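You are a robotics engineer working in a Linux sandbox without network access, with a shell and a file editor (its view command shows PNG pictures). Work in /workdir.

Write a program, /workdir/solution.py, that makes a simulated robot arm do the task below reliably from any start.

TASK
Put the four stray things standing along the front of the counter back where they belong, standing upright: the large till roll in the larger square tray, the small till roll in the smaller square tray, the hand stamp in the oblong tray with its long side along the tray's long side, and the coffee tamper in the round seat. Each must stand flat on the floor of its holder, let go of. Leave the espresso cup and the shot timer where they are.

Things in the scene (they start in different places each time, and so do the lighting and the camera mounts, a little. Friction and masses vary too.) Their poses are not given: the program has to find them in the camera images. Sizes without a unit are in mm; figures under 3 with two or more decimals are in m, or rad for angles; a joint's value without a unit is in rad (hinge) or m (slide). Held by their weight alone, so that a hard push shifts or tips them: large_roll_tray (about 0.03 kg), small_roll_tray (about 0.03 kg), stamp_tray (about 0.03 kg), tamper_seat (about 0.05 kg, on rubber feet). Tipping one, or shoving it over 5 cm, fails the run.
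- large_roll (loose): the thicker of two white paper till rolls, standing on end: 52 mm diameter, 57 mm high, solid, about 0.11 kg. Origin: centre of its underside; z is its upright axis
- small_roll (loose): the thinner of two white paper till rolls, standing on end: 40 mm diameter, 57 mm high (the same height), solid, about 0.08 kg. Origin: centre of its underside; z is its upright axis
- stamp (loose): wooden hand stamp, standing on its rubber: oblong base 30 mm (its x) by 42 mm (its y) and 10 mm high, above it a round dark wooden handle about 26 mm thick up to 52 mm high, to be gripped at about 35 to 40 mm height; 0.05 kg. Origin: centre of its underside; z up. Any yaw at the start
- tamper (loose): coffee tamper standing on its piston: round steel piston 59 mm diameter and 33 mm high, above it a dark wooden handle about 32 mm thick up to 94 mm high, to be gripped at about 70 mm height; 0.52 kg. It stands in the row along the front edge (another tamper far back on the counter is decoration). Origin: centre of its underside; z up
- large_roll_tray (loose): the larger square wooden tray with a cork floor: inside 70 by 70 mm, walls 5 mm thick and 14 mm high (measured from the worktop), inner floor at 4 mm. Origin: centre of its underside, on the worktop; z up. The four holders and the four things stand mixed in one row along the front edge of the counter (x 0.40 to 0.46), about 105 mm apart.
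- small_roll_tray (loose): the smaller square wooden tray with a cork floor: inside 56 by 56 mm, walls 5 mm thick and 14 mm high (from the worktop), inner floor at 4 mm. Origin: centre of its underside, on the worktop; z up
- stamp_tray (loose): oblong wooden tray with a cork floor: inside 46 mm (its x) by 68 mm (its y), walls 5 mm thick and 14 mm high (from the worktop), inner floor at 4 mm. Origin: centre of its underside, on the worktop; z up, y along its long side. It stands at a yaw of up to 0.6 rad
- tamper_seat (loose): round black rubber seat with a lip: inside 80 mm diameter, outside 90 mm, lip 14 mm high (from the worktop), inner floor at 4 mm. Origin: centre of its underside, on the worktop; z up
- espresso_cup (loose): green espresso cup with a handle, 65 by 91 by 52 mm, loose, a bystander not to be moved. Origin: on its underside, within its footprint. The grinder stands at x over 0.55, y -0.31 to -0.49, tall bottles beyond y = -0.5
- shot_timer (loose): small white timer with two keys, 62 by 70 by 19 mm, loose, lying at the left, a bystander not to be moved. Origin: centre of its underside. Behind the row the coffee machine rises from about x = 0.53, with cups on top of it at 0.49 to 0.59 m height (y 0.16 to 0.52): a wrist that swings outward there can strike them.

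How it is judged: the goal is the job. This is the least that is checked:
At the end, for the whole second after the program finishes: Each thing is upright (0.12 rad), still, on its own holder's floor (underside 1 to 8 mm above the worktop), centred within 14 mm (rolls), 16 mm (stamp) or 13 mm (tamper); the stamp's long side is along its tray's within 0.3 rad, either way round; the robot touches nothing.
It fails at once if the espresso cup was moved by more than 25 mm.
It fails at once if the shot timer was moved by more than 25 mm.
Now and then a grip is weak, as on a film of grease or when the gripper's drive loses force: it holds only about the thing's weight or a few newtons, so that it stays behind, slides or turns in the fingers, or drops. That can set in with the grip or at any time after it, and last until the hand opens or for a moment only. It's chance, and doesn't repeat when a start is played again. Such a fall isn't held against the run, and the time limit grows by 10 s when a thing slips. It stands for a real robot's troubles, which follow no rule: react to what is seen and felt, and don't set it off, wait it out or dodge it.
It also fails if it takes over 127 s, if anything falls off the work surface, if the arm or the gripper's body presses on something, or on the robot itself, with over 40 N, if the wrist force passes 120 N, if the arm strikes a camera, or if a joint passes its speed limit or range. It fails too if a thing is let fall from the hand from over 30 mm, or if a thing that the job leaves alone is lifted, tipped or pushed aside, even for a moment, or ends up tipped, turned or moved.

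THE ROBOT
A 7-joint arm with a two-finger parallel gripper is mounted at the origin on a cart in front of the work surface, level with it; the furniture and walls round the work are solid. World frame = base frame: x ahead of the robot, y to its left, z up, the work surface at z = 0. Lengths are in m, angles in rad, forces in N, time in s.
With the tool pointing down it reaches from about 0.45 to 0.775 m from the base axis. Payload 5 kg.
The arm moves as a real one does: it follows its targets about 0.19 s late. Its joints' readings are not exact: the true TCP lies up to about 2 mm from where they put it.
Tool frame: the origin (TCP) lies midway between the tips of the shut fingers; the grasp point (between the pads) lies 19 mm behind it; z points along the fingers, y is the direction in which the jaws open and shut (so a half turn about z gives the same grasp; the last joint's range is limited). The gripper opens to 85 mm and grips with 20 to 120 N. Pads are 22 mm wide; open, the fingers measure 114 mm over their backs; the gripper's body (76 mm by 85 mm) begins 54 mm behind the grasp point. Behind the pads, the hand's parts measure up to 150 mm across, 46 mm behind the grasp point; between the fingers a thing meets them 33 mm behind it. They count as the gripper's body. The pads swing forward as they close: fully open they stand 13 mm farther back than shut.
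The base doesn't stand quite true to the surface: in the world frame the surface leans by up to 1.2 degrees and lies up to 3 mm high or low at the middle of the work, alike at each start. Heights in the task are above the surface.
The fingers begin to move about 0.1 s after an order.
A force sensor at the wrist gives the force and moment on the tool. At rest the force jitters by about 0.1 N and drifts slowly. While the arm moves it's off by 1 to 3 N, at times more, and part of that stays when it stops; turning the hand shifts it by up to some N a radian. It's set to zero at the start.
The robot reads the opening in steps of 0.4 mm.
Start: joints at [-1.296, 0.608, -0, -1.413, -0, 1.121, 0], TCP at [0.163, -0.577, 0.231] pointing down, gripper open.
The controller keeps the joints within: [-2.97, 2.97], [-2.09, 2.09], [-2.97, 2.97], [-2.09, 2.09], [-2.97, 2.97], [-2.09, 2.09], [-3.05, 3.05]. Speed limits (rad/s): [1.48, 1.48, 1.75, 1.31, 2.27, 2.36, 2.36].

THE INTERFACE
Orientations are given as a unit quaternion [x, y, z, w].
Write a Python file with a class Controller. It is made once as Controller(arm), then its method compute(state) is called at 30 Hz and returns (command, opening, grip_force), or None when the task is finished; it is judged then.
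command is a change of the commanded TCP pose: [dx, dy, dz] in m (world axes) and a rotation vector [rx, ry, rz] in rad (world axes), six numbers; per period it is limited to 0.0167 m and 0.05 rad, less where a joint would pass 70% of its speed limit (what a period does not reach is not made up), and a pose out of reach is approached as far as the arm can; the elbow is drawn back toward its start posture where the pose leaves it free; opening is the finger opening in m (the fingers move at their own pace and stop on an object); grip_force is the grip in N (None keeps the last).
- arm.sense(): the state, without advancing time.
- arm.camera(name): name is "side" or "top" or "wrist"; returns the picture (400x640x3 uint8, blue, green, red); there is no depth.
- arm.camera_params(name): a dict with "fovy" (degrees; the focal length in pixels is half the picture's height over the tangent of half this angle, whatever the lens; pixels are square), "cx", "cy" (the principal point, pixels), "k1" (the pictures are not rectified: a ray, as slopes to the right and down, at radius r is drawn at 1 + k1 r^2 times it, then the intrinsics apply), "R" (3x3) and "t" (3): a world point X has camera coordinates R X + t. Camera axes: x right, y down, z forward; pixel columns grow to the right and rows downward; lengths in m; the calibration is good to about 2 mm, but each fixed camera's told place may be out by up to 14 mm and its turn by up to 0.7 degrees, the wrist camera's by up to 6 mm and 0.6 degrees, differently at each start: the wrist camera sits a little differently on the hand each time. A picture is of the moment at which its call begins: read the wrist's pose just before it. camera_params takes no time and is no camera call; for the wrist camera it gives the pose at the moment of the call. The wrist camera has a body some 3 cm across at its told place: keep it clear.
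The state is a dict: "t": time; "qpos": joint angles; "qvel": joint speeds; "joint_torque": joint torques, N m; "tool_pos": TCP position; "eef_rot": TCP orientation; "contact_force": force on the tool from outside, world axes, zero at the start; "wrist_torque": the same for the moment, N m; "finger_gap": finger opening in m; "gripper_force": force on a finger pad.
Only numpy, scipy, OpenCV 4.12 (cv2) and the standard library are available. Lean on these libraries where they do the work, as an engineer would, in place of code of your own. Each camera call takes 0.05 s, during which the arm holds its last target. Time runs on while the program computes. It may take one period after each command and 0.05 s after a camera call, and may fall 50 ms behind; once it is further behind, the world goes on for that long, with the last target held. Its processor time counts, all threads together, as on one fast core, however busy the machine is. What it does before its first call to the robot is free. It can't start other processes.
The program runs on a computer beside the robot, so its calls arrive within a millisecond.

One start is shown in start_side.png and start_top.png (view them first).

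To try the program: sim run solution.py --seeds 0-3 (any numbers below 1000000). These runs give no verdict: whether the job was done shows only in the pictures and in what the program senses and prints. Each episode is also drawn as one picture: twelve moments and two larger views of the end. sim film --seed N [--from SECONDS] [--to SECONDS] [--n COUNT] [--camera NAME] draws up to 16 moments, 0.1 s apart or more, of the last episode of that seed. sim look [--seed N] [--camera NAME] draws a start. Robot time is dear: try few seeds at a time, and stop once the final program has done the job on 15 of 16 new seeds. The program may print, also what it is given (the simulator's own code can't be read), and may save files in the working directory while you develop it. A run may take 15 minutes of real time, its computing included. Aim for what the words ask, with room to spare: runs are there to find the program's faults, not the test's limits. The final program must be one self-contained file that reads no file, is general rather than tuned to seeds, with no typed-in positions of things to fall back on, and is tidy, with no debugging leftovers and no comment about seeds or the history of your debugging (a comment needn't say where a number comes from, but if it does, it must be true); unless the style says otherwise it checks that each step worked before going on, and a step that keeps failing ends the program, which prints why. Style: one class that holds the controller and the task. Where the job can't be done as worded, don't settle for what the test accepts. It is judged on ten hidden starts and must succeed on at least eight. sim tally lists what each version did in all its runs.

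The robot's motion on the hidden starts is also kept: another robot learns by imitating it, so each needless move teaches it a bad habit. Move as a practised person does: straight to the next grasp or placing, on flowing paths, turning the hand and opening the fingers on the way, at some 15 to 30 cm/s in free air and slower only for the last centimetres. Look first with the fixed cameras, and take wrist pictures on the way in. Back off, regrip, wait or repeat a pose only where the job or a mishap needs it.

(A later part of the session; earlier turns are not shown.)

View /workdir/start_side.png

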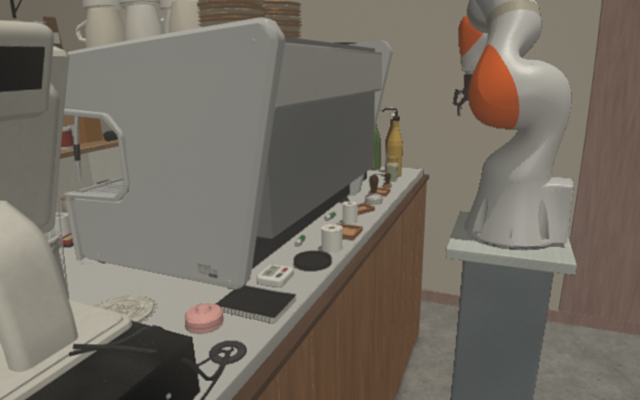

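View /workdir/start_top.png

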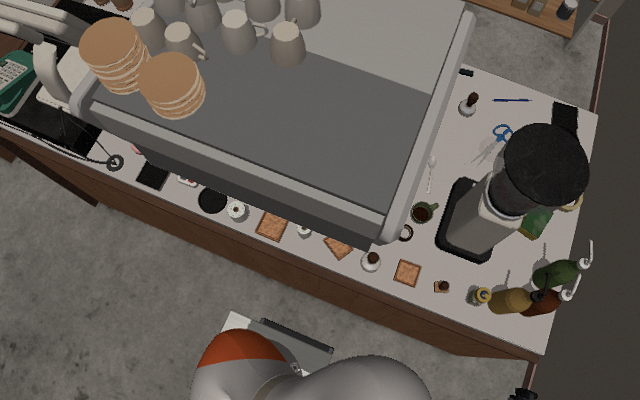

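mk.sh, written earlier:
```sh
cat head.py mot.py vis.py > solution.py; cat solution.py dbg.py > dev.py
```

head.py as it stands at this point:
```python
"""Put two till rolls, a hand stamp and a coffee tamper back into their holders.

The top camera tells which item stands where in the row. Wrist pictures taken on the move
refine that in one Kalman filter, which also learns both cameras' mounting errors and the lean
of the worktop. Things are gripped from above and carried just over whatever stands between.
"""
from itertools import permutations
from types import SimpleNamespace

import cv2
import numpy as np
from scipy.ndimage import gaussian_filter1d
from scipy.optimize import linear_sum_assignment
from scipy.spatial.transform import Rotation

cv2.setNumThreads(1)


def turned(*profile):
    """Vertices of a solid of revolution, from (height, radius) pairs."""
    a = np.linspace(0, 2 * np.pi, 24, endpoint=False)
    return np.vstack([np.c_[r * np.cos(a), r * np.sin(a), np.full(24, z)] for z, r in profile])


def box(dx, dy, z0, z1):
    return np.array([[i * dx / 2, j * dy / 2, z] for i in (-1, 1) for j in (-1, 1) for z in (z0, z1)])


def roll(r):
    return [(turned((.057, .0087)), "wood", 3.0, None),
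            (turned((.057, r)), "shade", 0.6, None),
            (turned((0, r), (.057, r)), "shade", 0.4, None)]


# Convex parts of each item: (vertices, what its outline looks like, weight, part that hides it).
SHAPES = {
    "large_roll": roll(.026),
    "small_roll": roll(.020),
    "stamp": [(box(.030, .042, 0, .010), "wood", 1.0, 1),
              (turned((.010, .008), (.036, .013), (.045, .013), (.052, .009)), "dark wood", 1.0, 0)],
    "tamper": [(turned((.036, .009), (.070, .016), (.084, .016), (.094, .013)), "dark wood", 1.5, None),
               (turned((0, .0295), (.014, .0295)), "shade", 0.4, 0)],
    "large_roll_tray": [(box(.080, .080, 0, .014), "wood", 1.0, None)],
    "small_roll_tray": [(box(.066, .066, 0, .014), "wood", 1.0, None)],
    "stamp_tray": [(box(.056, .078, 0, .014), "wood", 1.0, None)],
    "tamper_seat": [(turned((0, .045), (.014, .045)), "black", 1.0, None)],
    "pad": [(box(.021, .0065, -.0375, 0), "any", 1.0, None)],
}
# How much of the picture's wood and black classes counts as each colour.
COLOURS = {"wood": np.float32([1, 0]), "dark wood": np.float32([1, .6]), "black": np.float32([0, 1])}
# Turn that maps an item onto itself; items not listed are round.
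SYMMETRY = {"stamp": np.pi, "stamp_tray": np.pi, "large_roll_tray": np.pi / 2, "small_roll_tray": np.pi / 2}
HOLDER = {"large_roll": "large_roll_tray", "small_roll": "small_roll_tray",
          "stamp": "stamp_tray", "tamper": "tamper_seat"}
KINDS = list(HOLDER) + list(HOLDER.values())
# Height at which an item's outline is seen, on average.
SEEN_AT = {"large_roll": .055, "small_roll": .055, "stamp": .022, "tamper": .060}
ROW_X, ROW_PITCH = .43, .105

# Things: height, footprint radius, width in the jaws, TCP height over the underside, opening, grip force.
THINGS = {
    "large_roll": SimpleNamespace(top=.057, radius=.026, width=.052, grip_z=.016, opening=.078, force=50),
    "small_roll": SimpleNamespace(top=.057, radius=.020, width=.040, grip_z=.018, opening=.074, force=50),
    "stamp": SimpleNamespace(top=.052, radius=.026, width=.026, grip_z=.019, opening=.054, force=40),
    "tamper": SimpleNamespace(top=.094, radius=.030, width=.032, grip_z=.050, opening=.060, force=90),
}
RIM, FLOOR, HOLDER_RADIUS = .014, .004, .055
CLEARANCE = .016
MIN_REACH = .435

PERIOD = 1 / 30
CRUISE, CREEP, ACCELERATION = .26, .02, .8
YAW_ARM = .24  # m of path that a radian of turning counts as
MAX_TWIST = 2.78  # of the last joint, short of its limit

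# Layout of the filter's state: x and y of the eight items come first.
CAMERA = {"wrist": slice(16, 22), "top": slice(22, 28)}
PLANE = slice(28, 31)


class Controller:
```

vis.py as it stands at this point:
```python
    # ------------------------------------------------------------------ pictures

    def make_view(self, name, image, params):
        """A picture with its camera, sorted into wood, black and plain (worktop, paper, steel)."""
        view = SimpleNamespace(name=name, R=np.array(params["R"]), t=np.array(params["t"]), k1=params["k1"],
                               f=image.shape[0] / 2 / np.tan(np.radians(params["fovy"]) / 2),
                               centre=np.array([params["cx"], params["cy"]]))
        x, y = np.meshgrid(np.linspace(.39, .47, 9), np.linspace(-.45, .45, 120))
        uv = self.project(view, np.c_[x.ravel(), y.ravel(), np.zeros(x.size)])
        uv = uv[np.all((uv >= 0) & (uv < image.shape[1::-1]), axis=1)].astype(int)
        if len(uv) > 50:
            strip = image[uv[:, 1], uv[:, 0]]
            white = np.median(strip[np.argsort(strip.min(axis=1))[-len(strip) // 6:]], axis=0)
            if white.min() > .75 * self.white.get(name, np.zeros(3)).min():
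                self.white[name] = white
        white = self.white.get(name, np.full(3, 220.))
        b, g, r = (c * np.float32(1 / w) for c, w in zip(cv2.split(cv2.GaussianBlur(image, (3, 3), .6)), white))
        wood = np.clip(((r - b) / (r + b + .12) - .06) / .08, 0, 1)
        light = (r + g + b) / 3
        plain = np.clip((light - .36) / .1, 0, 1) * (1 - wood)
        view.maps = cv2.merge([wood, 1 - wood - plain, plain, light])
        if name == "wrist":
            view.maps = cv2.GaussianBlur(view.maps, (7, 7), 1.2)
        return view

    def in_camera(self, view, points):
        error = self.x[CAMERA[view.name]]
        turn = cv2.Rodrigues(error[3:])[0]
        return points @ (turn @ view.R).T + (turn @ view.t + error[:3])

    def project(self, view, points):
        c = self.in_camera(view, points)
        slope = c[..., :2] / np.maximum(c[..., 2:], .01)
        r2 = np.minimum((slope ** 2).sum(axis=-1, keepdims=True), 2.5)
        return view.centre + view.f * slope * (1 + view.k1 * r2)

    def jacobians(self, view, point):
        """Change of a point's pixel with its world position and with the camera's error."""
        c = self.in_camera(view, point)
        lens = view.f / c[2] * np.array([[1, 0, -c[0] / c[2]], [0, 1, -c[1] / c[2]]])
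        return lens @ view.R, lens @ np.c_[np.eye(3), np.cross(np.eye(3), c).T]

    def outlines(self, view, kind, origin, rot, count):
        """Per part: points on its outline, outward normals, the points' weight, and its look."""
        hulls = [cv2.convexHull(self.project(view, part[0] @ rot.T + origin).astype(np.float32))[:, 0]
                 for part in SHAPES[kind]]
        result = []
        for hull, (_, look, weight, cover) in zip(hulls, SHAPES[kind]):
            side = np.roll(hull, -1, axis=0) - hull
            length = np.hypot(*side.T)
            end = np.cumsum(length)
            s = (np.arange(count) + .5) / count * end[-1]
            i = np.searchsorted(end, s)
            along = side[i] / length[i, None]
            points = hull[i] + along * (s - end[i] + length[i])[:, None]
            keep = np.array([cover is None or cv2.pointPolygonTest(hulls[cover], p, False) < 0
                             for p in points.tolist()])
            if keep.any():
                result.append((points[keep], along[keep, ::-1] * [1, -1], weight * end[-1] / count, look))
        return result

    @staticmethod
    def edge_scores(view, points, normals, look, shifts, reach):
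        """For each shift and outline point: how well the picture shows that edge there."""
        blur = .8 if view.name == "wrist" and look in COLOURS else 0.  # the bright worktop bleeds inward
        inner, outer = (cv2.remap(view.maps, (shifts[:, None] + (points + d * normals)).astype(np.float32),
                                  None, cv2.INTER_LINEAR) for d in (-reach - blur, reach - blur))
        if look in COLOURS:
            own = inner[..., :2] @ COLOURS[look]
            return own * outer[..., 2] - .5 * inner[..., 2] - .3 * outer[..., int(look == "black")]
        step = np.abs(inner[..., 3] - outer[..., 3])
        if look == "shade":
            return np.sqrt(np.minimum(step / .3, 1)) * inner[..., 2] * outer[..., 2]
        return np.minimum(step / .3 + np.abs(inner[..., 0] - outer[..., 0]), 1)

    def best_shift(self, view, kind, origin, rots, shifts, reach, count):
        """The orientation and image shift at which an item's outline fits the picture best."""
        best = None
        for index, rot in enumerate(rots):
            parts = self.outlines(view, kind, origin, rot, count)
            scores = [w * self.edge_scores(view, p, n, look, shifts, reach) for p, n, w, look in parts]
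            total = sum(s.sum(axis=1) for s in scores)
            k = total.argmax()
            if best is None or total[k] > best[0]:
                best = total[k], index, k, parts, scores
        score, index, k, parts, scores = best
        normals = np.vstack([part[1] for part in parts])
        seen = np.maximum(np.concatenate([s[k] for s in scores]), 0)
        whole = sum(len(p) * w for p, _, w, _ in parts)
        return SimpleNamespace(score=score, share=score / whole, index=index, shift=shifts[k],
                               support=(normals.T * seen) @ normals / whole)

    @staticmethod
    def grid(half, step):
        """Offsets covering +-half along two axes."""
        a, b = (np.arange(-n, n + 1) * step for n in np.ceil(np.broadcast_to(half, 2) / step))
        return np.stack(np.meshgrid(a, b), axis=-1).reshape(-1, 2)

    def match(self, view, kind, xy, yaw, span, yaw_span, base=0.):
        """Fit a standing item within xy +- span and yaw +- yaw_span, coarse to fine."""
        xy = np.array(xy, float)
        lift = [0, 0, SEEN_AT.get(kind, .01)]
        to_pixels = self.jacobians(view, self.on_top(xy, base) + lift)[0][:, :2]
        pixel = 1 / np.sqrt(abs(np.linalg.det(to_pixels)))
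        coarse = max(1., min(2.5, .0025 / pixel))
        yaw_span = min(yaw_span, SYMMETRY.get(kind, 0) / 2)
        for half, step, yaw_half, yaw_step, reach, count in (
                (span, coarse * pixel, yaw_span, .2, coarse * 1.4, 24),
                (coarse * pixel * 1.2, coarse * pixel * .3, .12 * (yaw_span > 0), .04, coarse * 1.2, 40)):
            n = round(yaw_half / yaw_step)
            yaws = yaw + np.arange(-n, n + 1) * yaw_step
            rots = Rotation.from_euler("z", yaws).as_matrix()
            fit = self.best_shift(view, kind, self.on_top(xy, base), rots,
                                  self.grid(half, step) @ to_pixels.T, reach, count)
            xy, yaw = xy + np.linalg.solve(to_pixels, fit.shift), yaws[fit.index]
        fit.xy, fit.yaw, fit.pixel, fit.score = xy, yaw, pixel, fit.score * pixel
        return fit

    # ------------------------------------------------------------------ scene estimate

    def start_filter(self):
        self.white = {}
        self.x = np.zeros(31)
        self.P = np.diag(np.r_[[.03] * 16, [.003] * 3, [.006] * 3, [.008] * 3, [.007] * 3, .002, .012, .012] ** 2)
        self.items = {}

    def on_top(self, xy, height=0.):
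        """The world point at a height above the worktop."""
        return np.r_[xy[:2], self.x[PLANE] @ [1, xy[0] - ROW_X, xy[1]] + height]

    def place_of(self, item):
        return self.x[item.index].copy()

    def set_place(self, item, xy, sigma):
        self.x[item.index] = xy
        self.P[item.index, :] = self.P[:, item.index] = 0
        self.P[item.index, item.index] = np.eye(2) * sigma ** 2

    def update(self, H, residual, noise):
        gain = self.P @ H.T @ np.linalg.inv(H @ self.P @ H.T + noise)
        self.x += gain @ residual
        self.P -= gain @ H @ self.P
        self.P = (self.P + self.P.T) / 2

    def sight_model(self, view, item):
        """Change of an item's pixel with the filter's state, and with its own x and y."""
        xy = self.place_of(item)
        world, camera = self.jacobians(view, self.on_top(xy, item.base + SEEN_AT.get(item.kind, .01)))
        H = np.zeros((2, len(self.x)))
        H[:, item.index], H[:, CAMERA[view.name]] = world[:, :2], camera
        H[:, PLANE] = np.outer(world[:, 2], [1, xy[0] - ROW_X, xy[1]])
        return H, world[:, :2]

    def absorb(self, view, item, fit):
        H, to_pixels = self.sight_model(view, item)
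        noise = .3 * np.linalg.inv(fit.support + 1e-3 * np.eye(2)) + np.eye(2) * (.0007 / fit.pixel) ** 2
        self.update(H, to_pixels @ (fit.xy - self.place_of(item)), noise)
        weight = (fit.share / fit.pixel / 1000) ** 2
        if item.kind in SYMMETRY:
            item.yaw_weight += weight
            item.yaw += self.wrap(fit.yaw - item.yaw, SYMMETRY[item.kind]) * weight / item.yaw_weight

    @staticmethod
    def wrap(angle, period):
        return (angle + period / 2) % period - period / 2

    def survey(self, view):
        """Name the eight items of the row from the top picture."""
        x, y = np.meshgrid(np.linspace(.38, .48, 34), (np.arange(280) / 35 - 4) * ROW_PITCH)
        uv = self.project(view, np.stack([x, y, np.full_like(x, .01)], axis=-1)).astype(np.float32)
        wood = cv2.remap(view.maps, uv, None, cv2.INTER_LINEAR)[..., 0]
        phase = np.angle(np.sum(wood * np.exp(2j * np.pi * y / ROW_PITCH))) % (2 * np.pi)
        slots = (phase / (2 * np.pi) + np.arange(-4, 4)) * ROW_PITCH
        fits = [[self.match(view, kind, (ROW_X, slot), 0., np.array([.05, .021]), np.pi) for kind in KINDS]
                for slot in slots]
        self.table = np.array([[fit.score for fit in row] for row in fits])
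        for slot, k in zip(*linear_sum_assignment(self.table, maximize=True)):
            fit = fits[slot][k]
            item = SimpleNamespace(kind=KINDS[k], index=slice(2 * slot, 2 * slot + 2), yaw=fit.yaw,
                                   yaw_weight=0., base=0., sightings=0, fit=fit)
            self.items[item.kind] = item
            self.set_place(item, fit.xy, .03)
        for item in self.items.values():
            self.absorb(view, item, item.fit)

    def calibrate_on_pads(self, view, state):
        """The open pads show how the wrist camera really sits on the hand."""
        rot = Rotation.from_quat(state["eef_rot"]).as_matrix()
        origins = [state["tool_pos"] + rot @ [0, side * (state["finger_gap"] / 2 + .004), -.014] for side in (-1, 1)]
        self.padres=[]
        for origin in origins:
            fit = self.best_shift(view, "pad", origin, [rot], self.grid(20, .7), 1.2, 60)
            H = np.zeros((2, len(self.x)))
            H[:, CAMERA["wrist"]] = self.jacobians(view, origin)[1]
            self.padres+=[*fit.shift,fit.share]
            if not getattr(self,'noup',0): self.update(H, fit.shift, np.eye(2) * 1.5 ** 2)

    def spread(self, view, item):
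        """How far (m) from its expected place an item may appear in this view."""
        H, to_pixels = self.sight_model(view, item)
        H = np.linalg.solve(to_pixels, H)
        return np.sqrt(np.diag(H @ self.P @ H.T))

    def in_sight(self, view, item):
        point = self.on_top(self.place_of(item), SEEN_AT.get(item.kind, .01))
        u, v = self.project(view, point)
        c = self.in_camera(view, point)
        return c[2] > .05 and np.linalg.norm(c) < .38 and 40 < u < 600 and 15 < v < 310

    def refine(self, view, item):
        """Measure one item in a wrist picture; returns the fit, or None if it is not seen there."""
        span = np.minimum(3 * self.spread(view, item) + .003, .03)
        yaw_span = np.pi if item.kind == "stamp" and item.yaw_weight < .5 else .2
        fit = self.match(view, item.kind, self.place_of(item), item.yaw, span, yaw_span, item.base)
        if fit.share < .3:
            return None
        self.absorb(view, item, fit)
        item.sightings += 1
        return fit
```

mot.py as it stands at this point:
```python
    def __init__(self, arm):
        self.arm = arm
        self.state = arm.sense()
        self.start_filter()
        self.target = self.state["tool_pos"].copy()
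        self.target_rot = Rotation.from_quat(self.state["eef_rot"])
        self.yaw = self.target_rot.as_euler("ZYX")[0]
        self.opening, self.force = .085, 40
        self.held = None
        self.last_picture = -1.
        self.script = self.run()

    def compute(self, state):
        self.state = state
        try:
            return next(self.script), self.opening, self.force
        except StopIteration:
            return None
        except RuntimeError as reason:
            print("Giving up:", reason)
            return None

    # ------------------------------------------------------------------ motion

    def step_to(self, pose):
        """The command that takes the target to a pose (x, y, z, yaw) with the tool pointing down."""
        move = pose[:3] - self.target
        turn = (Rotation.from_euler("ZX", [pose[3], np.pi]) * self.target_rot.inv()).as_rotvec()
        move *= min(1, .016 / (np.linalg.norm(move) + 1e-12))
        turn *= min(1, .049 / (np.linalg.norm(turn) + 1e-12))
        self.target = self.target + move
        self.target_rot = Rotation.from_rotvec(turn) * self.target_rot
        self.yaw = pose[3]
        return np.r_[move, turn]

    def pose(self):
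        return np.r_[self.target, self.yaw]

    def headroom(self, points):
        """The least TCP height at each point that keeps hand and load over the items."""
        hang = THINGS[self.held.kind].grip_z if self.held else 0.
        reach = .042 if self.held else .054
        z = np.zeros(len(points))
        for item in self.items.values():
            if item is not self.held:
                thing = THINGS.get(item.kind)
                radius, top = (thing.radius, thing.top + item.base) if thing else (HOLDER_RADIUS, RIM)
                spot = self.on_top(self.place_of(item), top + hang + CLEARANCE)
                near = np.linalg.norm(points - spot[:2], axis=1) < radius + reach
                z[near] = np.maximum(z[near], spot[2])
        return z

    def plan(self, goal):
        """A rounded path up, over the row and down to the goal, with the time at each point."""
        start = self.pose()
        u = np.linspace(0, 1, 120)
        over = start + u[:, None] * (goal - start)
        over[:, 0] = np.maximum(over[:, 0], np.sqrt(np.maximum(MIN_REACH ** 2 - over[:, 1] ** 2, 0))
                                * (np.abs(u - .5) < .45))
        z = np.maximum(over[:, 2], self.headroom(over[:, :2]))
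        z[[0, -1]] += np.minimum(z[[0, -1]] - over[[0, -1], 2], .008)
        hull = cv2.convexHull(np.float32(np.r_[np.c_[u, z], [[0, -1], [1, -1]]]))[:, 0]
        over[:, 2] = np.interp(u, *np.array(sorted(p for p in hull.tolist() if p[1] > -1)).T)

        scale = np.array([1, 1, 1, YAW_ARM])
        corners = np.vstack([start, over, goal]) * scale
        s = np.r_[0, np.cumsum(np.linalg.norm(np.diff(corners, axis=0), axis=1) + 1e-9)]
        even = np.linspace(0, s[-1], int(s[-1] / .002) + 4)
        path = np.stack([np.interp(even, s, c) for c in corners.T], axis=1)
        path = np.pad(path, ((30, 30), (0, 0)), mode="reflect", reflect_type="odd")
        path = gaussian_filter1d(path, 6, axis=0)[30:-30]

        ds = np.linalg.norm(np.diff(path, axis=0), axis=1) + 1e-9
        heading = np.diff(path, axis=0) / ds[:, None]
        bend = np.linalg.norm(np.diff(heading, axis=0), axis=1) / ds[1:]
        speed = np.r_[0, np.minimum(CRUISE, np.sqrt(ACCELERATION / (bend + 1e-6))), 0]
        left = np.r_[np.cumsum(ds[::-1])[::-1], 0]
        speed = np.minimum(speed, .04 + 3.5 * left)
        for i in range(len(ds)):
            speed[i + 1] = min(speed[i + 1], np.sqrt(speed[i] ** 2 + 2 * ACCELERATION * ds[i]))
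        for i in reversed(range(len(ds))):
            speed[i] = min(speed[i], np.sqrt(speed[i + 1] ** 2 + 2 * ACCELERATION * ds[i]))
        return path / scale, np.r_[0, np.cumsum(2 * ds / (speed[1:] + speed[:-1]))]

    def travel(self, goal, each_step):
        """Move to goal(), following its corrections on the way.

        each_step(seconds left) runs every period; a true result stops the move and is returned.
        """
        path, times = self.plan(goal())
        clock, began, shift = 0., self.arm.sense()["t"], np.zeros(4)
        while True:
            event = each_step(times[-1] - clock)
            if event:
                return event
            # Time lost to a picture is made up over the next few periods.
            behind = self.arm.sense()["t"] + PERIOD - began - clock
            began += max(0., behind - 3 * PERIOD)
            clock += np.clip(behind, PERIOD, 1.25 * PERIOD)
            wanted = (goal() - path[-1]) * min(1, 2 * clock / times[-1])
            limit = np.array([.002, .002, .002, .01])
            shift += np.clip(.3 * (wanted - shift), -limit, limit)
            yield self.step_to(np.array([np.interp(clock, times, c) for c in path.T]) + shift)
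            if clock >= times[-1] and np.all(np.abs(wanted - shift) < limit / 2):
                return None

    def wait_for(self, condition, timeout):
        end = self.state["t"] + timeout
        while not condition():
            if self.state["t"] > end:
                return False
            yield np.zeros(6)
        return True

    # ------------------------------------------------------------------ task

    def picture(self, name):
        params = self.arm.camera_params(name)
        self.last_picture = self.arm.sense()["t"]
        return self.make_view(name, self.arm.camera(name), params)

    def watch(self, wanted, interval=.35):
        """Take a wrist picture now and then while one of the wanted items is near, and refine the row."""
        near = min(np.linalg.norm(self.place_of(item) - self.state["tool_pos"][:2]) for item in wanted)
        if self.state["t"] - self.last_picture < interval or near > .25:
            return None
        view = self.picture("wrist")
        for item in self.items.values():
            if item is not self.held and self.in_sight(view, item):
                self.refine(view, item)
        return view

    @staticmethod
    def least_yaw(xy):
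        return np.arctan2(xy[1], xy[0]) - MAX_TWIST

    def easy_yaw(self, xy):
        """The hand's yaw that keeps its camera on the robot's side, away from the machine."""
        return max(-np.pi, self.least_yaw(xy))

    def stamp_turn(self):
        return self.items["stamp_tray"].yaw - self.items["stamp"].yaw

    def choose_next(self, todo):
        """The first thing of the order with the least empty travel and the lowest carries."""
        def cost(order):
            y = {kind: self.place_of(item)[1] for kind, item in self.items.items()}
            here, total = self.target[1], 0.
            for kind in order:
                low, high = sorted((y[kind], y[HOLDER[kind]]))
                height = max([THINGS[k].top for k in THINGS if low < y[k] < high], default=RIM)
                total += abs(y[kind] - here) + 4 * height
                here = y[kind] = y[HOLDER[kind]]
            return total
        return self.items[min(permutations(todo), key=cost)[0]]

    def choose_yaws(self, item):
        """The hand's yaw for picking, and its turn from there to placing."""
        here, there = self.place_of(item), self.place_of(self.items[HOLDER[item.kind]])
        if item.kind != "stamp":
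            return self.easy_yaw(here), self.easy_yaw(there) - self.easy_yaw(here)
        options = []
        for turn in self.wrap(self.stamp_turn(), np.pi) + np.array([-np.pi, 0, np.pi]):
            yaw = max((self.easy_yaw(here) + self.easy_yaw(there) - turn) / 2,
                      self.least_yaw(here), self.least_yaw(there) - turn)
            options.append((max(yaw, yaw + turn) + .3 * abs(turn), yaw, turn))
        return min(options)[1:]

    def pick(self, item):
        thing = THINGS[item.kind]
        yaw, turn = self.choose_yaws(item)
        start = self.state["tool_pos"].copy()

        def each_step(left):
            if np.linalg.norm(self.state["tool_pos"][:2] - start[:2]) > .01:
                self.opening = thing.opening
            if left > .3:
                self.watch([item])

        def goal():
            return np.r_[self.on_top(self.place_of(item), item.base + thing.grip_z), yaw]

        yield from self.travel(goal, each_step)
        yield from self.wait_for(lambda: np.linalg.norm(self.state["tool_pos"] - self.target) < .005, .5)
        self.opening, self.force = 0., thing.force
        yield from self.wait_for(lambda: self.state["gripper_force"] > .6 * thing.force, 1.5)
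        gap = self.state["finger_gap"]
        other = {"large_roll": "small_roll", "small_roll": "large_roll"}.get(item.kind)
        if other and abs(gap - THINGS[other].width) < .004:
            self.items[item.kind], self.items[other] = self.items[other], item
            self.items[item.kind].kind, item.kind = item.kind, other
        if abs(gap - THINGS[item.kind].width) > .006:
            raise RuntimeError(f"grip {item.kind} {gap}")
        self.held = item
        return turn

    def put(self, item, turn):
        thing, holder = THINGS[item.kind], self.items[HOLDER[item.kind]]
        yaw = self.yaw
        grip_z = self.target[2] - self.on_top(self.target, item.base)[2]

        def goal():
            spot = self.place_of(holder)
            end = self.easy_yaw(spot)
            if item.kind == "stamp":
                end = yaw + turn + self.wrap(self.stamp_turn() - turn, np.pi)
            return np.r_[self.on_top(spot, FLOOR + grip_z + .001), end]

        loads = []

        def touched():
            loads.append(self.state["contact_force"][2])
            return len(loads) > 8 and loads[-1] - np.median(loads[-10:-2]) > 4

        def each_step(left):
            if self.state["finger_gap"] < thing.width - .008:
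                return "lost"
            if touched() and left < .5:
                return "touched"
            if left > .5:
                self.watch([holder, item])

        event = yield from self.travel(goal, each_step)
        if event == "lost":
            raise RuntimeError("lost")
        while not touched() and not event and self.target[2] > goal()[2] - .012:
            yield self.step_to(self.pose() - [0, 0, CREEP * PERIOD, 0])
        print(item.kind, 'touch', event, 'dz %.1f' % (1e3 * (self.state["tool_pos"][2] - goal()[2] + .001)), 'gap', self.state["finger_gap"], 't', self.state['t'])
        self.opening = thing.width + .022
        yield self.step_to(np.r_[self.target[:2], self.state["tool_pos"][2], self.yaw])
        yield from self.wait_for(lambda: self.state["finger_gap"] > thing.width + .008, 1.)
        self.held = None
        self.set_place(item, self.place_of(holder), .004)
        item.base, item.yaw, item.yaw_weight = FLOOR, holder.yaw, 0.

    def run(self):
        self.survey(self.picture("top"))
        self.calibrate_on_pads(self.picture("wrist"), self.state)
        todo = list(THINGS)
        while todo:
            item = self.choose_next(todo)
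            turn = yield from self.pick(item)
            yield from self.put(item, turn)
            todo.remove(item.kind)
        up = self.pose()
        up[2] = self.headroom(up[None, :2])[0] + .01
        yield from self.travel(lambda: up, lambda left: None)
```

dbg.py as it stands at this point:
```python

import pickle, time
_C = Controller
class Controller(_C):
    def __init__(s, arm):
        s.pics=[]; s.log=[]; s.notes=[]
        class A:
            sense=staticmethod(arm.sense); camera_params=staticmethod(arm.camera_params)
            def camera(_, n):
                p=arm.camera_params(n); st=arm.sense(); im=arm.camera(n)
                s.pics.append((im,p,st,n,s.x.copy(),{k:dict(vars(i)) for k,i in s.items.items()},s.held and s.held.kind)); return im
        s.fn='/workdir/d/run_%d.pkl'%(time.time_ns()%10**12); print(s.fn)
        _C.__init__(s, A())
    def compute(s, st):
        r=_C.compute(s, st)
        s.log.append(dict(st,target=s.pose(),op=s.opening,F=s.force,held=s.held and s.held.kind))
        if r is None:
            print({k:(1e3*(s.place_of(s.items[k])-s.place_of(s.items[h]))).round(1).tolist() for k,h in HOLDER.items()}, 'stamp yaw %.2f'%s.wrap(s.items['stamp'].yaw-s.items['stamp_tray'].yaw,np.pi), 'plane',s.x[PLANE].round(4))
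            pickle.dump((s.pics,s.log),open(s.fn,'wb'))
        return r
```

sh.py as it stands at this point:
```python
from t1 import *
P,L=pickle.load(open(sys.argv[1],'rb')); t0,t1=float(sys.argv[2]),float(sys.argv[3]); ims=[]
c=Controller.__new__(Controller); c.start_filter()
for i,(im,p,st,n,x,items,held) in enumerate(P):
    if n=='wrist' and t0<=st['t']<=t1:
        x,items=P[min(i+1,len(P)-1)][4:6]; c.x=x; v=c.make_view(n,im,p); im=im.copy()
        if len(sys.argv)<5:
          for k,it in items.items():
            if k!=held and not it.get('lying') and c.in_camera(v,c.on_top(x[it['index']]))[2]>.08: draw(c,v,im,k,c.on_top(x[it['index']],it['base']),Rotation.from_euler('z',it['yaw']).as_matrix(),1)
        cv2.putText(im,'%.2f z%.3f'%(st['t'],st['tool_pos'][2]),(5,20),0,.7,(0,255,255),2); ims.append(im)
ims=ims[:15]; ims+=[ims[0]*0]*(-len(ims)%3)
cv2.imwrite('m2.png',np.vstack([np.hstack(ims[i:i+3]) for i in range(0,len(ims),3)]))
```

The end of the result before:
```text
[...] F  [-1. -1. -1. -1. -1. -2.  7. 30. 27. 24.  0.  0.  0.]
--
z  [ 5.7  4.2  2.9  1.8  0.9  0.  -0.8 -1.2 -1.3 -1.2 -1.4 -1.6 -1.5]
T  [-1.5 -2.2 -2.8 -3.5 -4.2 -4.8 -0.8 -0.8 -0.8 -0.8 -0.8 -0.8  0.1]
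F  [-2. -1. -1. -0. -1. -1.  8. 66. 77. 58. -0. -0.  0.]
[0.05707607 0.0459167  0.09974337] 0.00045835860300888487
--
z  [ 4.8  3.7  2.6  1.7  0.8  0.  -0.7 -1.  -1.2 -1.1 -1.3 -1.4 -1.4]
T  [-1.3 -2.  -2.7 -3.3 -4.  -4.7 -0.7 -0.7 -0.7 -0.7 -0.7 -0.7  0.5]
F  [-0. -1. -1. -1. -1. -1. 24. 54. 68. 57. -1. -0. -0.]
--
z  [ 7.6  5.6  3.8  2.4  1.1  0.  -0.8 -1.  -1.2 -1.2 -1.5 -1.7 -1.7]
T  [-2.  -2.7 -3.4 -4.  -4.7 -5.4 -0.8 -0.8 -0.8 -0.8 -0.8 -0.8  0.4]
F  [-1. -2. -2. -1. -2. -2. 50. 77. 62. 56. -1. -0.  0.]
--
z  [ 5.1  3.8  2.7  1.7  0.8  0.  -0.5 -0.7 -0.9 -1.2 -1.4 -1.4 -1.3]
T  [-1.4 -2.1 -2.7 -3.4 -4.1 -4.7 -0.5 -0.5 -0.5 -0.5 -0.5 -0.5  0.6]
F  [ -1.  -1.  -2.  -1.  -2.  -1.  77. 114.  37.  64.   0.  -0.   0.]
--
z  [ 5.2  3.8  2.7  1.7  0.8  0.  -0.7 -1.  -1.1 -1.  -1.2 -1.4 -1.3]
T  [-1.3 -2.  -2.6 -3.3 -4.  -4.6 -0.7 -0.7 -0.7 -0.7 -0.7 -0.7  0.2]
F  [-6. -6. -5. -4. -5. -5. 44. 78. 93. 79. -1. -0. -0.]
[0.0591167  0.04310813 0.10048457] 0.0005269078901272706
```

```bash
cd /workdir; python3 - <<'E'
s=open('head.py').read()
s=s.replace('''    "tamper": [(turned''','''    "stamp_on_cork": [(turned((.012, .008), (.036, .013), (.045, .013), (.052, .009)), "darker", 1.0, None)],
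    "tamper": [(turned''')
s=s.replace("opening=.078, force=50","opening=.078, force=22").replace("opening=.074, force=50","opening=.074, force=22").replace("force=40","force=20").replace("force=90","force=30")
s=s.replace("CRUISE, CREEP, ACCELERATION = .26, .02, .8","CRUISE, CREEP, ACCELERATION = .26, .011, .8")
s=s.replace("MIN_REACH = .435","LIFT = .035  # straight up from a grip, so that a thing that stays behind is not dragged\nMIN_REACH = .435\nFIRM_GRIP = 80\nMAX_TRIES = 5")
open('head.py','w').write(s)

s=open('vis.py').read()
s=s.replace('''        step = np.abs(inner''','''        if look == "darker":
            ratio = np.log((np.maximum(outer[..., 3], 0) + .03) / (np.maximum(inner[..., 3], 0) + .03))
            return np.clip(ratio / .4, -.5, 1) * (1 - inner[..., 2])
        step = np.abs(inner''')
s=s.replace('''        xy = np.array(xy, float)
''','''        xy = np.array(xy, float)
''')
s=s.replace("yaw_weight=0., base=0., sightings=0, fit=fit)","yaw_weight=0., base=0., sightings=0, status=\"stray\", fit=fit)")
i=s.index("    def refine(")
s=s[:i]+'''    def refine(self, view, item):
        """Measure one item in a wrist picture; a thing just set down is confirmed by that."""
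        span = np.minimum(3 * self.spread(view, item) + .003, .03)
        yaw_span = np.pi if item.kind == "stamp" and item.yaw_weight < .5 else .2
        kind = "stamp_on_cork" if item.kind == "stamp" and item.base else item.kind
        fit = self.match(view, kind, self.place_of(item), item.yaw, span, yaw_span, item.base)
        self.note('refine',item.kind,item.status,round(fit.share,2),((fit.xy-self.place_of(item))*1e3).round(1),round(fit.yaw,2))
        if fit.share < .33:
            return
        self.absorb(view, item, fit)
        item.sightings += 1
        if item.status == "placed" and self.off_centre(item) < .008:
            item.status = "home"

    def off_centre(self, item):
        return np.linalg.norm(self.place_of(item) - self.place_of(self.items[HOLDER[item.kind]]))

    def held_pose(self, view, slide, twist=0.):
        """Origin and orientation of the held thing when the view was taken."""
        rot = view.tool_rot @ self.grip.rot @ Rotation.from_euler("z", twist).as_matrix()
        return view.tool_pos + view.tool_rot @ (self.grip.origin + [0, 0, slide]), rot

    def inspect_grip(self, view):
        """See how far the held thing has slid down in the fingers, and whether it has turned."""
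        grip, kind = self.grip, self.held.kind
        shifts = self.grid(2, 1.)

        def share(slide, twist):
            origin, rot = self.held_pose(view, slide, twist)
            return self.best_shift(view, kind, origin, [rot], shifts, 3., 30).share

        slides = grip.slide + np.arange(12) * .003
        shares = [share(slide, grip.twist) for slide in slides]
        self.note('grip',kind,np.round(shares,2))
        if max(shares) > max(.25, shares[0] + .12):
            grip.slide = slides[np.argmax(shares)]
        if kind == "stamp":
            twists = grip.twist + np.arange(-6, 7) * .1
            shares = [share(grip.slide, twist) for twist in twists]
            self.note('twist',kind,np.round(shares,2))
            if max(shares) > max(.3, shares[6] + .12):
                grip.twist = twists[np.argmax(shares)]
        origin, rot = self.held_pose(view, grip.slide, grip.twist)
        corners = np.vstack([part[0] for part in SHAPES[kind]]) * [1.1, 1.1, 1] @ rot.T + origin
        cv2.fillConvexPoly(view.maps, cv2.convexHull(self.project(view, corners).astype(np.int32)), (0, 0, 0, 0))

    def search(self, view, item, around):
        """The best fit of a standing thing near a place along the row, or None."""
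        others = [self.place_of(other) for other in self.items.values()
                  if other.kind in THINGS and other is not item and other.status != "lost"]
        fits = [self.match(view, item.kind, (x, around + dy), 0., .026, np.pi)
                for x in (.39, .44, .49) for dy in np.arange(-3, 4) * .05]
        fits = [fit for fit in fits if all(np.linalg.norm(fit.xy - other) > .035 for other in others)]
        best = max(fits, key=lambda fit: fit.share)
        self.note('search',item.kind,best.share,best.xy)
        return best if best.share > .45 else None

    def note(self, *a):
        pass
'''
open('vis.py','w').write(s)

s=open('head.py').read()
s=s.replace('"stamp": .022,','"stamp": .022, "stamp_on_cork": .036,')
open('head.py','w').write(s)
s=open('vis.py').read()
s=s.replace('''        if item.kind in SYMMETRY:
            item.yaw_weight''','''        if item.kind in SYMMETRY and not item.base:
            item.yaw_weight''')
open('vis.py','w').write(s)

s=open('mot.py').read()
s=s.replace("        self.held = None\n        self.last","        self.held = self.grip = None\n        self.last")
s=s.replace("hang = THINGS[self.held.kind].grip_z if self.held else 0.","hang = self.hang() if self.held else 0.")
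s=s.replace("            if item is not self.held:\n                thing = THINGS.get","            if item is not self.held:\n                thing = THINGS.get")
s=s.replace('''    def headroom(''','''    def hang(self):
        """How far the held thing's underside is below the TCP."""
        return self.grip.origin[2] + self.grip.slide

    def headroom(''')
s=s.replace("def plan(self, goal):","def plan(self, goal, lift):")
s=s.replace("        z[[0, -1]] +=","        z[0] = max(z[0], start[2] + lift)\n        z[[0, -1]] +=")
a=s.index("    def travel("); b=s.index("    def wait_for")
s=s[:a]+'''    def travel(self, goal, event=lambda left: None, wants_picture=lambda left: False, lift=0.):
        """Move to goal(), following its corrections and taking wrist pictures on the way.

        Both callbacks get the seconds left. A true result of event stops the move and is returned.
        """
        path, times = self.plan(goal(), lift)
        clock, began, shift = 0., self.arm.sense()["t"], np.zeros(4)
        while True:
            left = times[-1] - clock
            result = event(left)
            if result:
                return result
            # The time that a picture takes is made up in the periods just before and after it.
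            shoot = wants_picture(left)
            behind = self.arm.sense()["t"] + PERIOD - began - clock
            began += max(0., behind - 3 * PERIOD)
            clock += np.clip(behind + shoot * PERIOD, PERIOD, 1.35 * PERIOD)
            wanted = (goal() - path[-1]) * min(1, 2 * clock / times[-1])
            limit = np.array([.002, .002, .002, .01])
            shift += np.clip(.3 * (wanted - shift), -limit, limit)
            yield self.step_to(np.array([np.interp(clock, times, c) for c in path.T]) + shift)
            if shoot:
                self.look()
            if clock >= times[-1] and np.all(np.abs(wanted - shift) < limit / 2):
                return None

'''+s[b:]
a=s.index("    def picture("); b=s.index("    @staticmethod\n    def least_yaw")
s=s[:a]+'''    def picture(self, name):
        state, params = self.arm.sense(), self.arm.camera_params(name)
        view = self.make_view(name, self.arm.camera(name), params)
        view.tool_pos, view.tool_rot = state["tool_pos"], Rotation.from_quat(state["eef_rot"]).as_matrix()
        self.last_picture = state["t"]
        return view

    def look(self):
        view = self.picture("wrist")
        if self.held:
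            self.inspect_grip(view)
        for item in self.items.values():
            if item.status in ("stray", "placed") and self.in_sight(view, item):
                self.refine(view, item)
        return view

    def picture_due(self, interval=.35):
        return self.state["t"] - self.last_picture >= interval

    def distance_to(self, item):
        return np.linalg.norm(self.place_of(item) - self.state["tool_pos"][:2])

    def check_due(self):
        """Whether a thing just set down is in good view of the rising hand and not yet confirmed."""
        return any(item.status == "placed" and self.distance_to(item) < .15
                   and self.state["tool_pos"][2] > THINGS[item.kind].top - .01 for item in self.items.values())

'''+s[b:]
a=s.index("    def pick(")
s=s[:a]+'''    def touch_sensor(self, threshold):
        """A function, to be called every period, that tells of a sudden push from below."""
        loads = []

        def touched():
            loads.append(self.state["contact_force"][2])
            return len(loads) > 8 and loads[-1] - np.median(loads[-10:-2]) > threshold
        return touched

    def halt(self, rise=0.):
        return self.step_to(np.r_[self.state["tool_pos"] + [0, 0, rise], self.yaw])

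    def pick(self, item):
        """Grip a thing; returns the turn of the hand to its holder, or None if the grip missed."""
        thing = THINGS[item.kind]
        yaw, turn = self.choose_yaws(item)
        seen_before, touched = item.sightings, self.touch_sensor(10)
        self.opening = max(self.opening, thing.opening) if self.opening < .085 else thing.opening

        def goal():
            return np.r_[self.on_top(self.place_of(item), item.base + thing.grip_z), yaw]

        def wants_picture(left):
            unsure = item.sightings - seen_before < 2 or .45 < left < .8
            return left > .3 and self.picture_due() and (self.check_due() or unsure and self.distance_to(item) < .16)

        if (yield from self.travel(goal, lambda left: touched(), wants_picture)):
            yield self.halt(.005)
            return None
        yield from self.wait_for(lambda: np.linalg.norm(self.state["tool_pos"] - self.target) < .005, .5)
        self.opening, self.force = 0., thing.force
        yield from self.wait_for(lambda: self.state["gripper_force"] > .5 * thing.force, .8)
        gap = self.state["finger_gap"]
        other = self.items.get({"large_roll": "small_roll", "small_roll": "large_roll"}.get(item.kind))
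        if other and other.status == "stray" and abs(gap - THINGS[other.kind].width) < .004:
            item.kind, other.kind = other.kind, item.kind
            self.items.update({item.kind: item, other.kind: other})
        if abs(gap - THINGS[item.kind].width) > .006:
            yield from self.let_go(thing.opening)
            return None

        rot = Rotation.from_quat(self.state["eef_rot"]).as_matrix()
        origin = rot.T @ (self.on_top(self.place_of(item), item.base) - self.state["tool_pos"]) * [1, 0, 1]
        self.note('gripped',item.kind,origin,gap)
        self.grip = SimpleNamespace(origin=origin, rot=rot.T @ Rotation.from_euler("z", item.yaw).as_matrix(),
                                    slide=0., twist=0., gap=gap)
        self.held, item.status = item, "held"
        return turn

    def let_go(self, opening):
        self.opening = opening
        enough = min(self.state["finger_gap"] + .008, opening - .002)
        yield from self.wait_for(lambda: self.state["finger_gap"] > enough, 1.)
        self.held = None

    def set_down(self, goal, touched, felt):
        """Creep down until the thing stands, then let go. Tells whether it was felt to stand."""
        while not felt and self.target[2] > goal[2] - .012 and not self.dropped():
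            yield self.step_to(self.pose() - [0, 0, CREEP * PERIOD, 0])
            felt = touched()
        print(self.held.kind, 'touch', felt, 'dz %.1f' % (1e3 * (self.state["tool_pos"][2] - goal[2] + .002)), 'slide %.3f twist %.2f'%(self.grip.slide,self.grip.twist), 't', self.state['t'])
        thing = THINGS[self.held.kind]
        self.opening = thing.opening
        yield self.halt(.0005)
        yield from self.let_go(thing.opening)
        return felt

    def dropped(self):
        return self.state["finger_gap"] < self.grip.gap - .006

    def put(self, item, turn):
        """Carry the held thing to its holder and set it down."""
        thing, holder, grip = THINGS[item.kind], self.items[HOLDER[item.kind]], self.grip
        start, touched = self.pose(), self.touch_sensor(5)
        lifted = [False]

        def goal():
            spot = self.place_of(holder)
            yaw = self.easy_yaw(spot)
            if item.kind == "stamp":
                yaw = start[3] + turn + self.wrap(self.stamp_turn() - grip.twist - turn, np.pi)
            spot = spot - grip.origin[0] * np.array([np.cos(yaw), np.sin(yaw)])
            return np.r_[self.on_top(spot, FLOOR + self.hang() + .002), yaw]

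        def event(left):
            if self.dropped():
                return "dropped"
            if grip.slide or self.state["gripper_force"] < .4 * thing.force:
                if self.force!=FIRM_GRIP: print('SLIP',item.kind,self.state['t'],grip.slide,self.state['gripper_force'])
                self.force = FIRM_GRIP
            if touched() and left < .6:
                return "touched"

        def wants_picture(left):
            if not lifted[0]:
                lifted[0] = self.state["tool_pos"][2] > start[2] + .006
                return lifted[0]
            return left > .4 and self.picture_due()

        outcome = yield from self.travel(goal, event, wants_picture, LIFT)
        if outcome == "dropped":
            print('DROP',item.kind,self.state['t'],self.state['tool_pos'])
            self.held = None
            self.mark_lost(item, self.state["tool_pos"][:2])
            return
        yield from self.set_down(goal(), touched, bool(outcome))
        self.set_place(item, self.place_of(holder), .003)
        item.base, item.yaw, item.status = FLOOR, holder.yaw, "placed"

    def mark_lost(self, item, near):
        """After a mishap the thing must be found again, and its neighbours may have been nudged."""
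        for other in self.items.values():
            if np.linalg.norm(self.place_of(other) - near) < .16:
                self.P[other.index, other.index] += np.eye(2) * .007 ** 2
                other.yaw_weight = 0.
                if other.status == "home":
                    other.status = "placed"
        self.set_place(item, near, .03)
        item.status = "lost"

    def find(self, item):
        """Look for a lost thing from above, near where it was last known to be."""
        self.opening = .085
        last = self.place_of(item)[1]
        for y in np.clip(last + np.array([0, .12, -.12]), -.38, .38):
            pose = np.r_[ROW_X, y, .12, self.easy_yaw((ROW_X, y))]
            yield from self.travel(lambda: pose)
            yield from self.wait_for(lambda: np.linalg.norm(self.state["tool_pos"] - self.target) < .003, .5)
            view = self.look()
            fit = self.search(view, item, y)
            if fit:
                self.set_place(item, fit.xy, .005)
                item.yaw, item.yaw_weight, item.base, item.status = fit.yaw, 0., 0., "stray"
                self.absorb(view, item, fit)
                return
        raise RuntimeError(f"the {item.kind} is not standing anywhere near where it was lost")

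    def withdraw(self):
        """Rise clear of the last thing and confirm it."""
        up = self.pose()
        up[2] = max(up[2], self.headroom(up[None, :2])[0] + .005)
        yield from self.travel(lambda: up)
        yield from self.wait_for(lambda: up[2] - self.state["tool_pos"][2] < .01, .5)
        self.look()

    def run(self):
        self.survey(self.picture("top"))
        self.calibrate_on_pads(self.picture("wrist"), self.state)
        things = [self.items[kind] for kind in THINGS]
        tries = dict.fromkeys(THINGS, 0)
        while True:
            lost = [item for item in things if item.status == "lost"]
            todo = [item.kind for item in things if item.status == "stray"]
            if lost:
                item = lost[0]
                yield from self.find(item)
            elif todo:
                item = self.choose_next(todo)
            else:
                yield from self.withdraw()
                doubtful = [item for item in things if item.status != "home"]
                if not doubtful:
                    return
                print('DOUBT',doubtful[0].kind)
                return
            tries[item.kind] += 1
            if tries[item.kind] > MAX_TRIES:
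                raise RuntimeError(f"the {item.kind} is still not in its holder after {MAX_TRIES} tries")
            turn = yield from self.pick(item)
            if turn is None:
                print('MISS',item.kind,self.state['t'],self.state['finger_gap'])
                self.mark_lost(item, self.place_of(item))
            else:
                yield from self.put(item, turn)

'''
open('mot.py','w').write(s)
s=open('dbg.py').read()
s=s.replace("pickle.dump((s.pics,s.log),open(s.fn,'wb'))","pickle.dump((s.pics,s.log),open(s.fn,'wb')); open(s.fn[:-3]+'txt','w').write('\\n'.join(s.notes))")
s+='''    def note(s,*a): s.notes.append('%.2f '%s.last_picture+' '.join(map(str,a)))
'''
s=s.replace("s.pics.append((im,p,st,n,s.x.copy(),{k:dict(vars(i)) for k,i in s.items.items()},s.held and s.held.kind)); return im","s.pics.append((im,p,st,n,s.x.copy(),{k:dict(vars(i)) for k,i in s.items.items()},s.held and s.held.kind,s.grip and dict(vars(s.grip)))); return im")
open('dbg.py','w').write(s)
s=open('sh.py').read()
s=s.replace("items,held) in","items,held,grip) in")
open('sh.py','w').write(s)
E
rm d/run_*; sh mk.sh; sim run dev.py --seeds 2-7
```

```text
seed 2: ran (23.29 s, 0.38 s of it while the program computed)
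  peaks (forces smoothed over 0.04 s; joint_speed as a share of its limit): {'wrist_N': 38.92, 'joint_speed': 0.45}
  printed:
    /workdir/d/run_602238720317.pkl
    small_roll touch True dz -3.3 slide 0.000 twist 0.00 t 7.775
    tamper touch True dz 0.6 slide 0.000 twist 0.00 t 11.8083
    stamp touch True dz 0.2 slide 0.000 twist 0.00 t 17.125
    large_roll touch True dz -0.2 slide 0.000 twist 0.00 t 21.075
    {'large_roll': [-0.1, 0.0], 'small_roll': [-1.7, 0.5], 'stamp': [-1.2, 0.1], 'tamper': [-0.1, 0.0]} stamp yaw 0.00 plane [-0.0013  0.0008 -0.0082]
seed 3: ran (26.94 s, 0.39 s of it while the program computed)
  peaks (forces smoothed over 0.04 s; joint_speed as a share of its limit): {'wrist_N': 42.25, 'joint_speed': 0.46}
  printed:
    /workdir/d/run_602236390575.pkl
    large_roll touch True dz 0.1 slide 0.000 twist 0.00 t 7.625
    tamper touch True dz -1.6 slide 0.000 twist 0.00 t 12.8083
    stamp touch True dz 2.2 slide 0.000 twist 0.00 t 19.725
    small_roll touch True dz -0.7 slide 0.000 twist 0.00 t 24.725
    {'large_roll': [0.2, 1.4], 'small_roll': [0.0, 0.4], 'stamp': [-0.9, 0.8], 'tamper': [-2.5, -0.1]} stamp yaw 0.04 plane [-0.0008  0.0029 -0.0077]
seed 4: ran (26.95 s, 0.4 s of it while the program computed)
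  peaks (forces smoothed over 0.04 s; joint_speed as a share of its limit): {'wrist_N': 38.43, 'joint_speed': 0.45}
  printed:
    /workdir/d/run_602236294615.pkl
    large_roll touch True dz 0.1 slide 0.000 twist 0.00 t 8.2833
    small_roll touch True dz 0.1 slide 0.000 twist 0.00 t 14.1167
    stamp touch True dz 0.7 slide 0.000 twist 0.00 t 19.8833
    tamper touch True dz 0.1 slide 0.000 twist 0.00 t 24.7
    DOUBT tamper
    {'large_roll': [2.7, -0.4], 'small_roll': [-0.2, 0.6], 'stamp': [0.2, -0.1], 'tamper': [0.1, 0.0]} stamp yaw 0.00 plane [-0.0022 -0.003  -0.0087]
seed 5: ran (25.81 s, 0.38 s of it while the program computed)
  peaks (forces smoothed over 0.04 s; joint_speed as a share of its limit): {'wrist_N': 36.19, 'joint_speed': 0.46}
  printed:
    /workdir/d/run_602236686416.pkl
    stamp touch True dz -2.9 slide 0.000 twist 0.00 t 7.7417
    large_roll touch True dz 0.8 slide 0.000 twist 0.00 t 14.4417
    tamper touch True dz 0.1 slide 0.000 twist 0.00 t 18.6083
    small_roll touch True dz -0.3 slide 0.000 twist 0.00 t 23.5917
    {'large_roll': [2.3, -0.4], 'small_roll': [-0.0, -0.0], 'stamp': [-0.1, -1.5], 'tamper': [-1.4, -0.9]} stamp yaw -0.00 plane [-0.0013  0.002  -0.0076]
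seed 6: ran (25.36 s, 0.38 s of it while the program computed)
  peaks (forces smoothed over 0.04 s; joint_speed as a share of its limit): {'wrist_N': 38.65, 'joint_speed': 0.45}
  printed:
    /workdir/d/run_659067862754.pkl
    small_roll touch True dz -2.1 slide 0.000 twist 0.00 t 7.6083
    tamper touch True dz 0.1 slide 0.000 twist 0.00 t 13.475
    stamp touch True dz 0.2 slide 0.000 twist 0.00 t 18.275
    large_roll touch True dz 0.2 slide 0.000 twist 0.00 t 23.1417
    {'large_roll': [0.4, 0.4], 'small_roll': [-1.0, 0.1], 'stamp': [-1.1, -0.3], 'tamper': [-0.5, 0.6]} stamp yaw 0.00 plane [ 0.0002 -0.0005 -0.0074]
seed 7: ran (25.31 s, 0.41 s of it while the program computed)
  peaks (forces smoothed over 0.04 s; joint_speed as a share of its limit): {'wrist_N': 36.56, 'joint_speed': 0.46}
  printed:
    /workdir/d/run_662118925037.pkl
    stamp touch True dz -2.1 slide 0.000 twist 0.00 t 8.2583
    tamper touch True dz 0.9 slide 0.000 twist 0.00 t 14.075
    small_roll touch True dz -0.3 slide 0.000 twist 0.00 t 18.1917
    large_roll touch True dz 0.1 slide 0.000 twist 0.00 t 23.0917
    {'large_roll': [0.4, 0.8], 'small_roll': [-0.3, -0.1], 'stamp': [-0.9, -0.3], 'tamper': [-1.0, 0.7]} stamp yaw 0.00 plane [-0.0011 -0.0004 -0.0069]
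seed 2 drawn, picture: /workdir/pics/film_46_2.png
seed 3 drawn, picture: /workdir/pics/film_46_3.png
seed 4 drawn, picture: /workdir/pics/film_46_4.png
seed 5 drawn, picture: /workdir/pics/film_46_5.png
seed 6 drawn, picture: /workdir/pics/film_46_6.png
seed 7 drawn, picture: /workdir/pics/film_46_7.png
6 run
```

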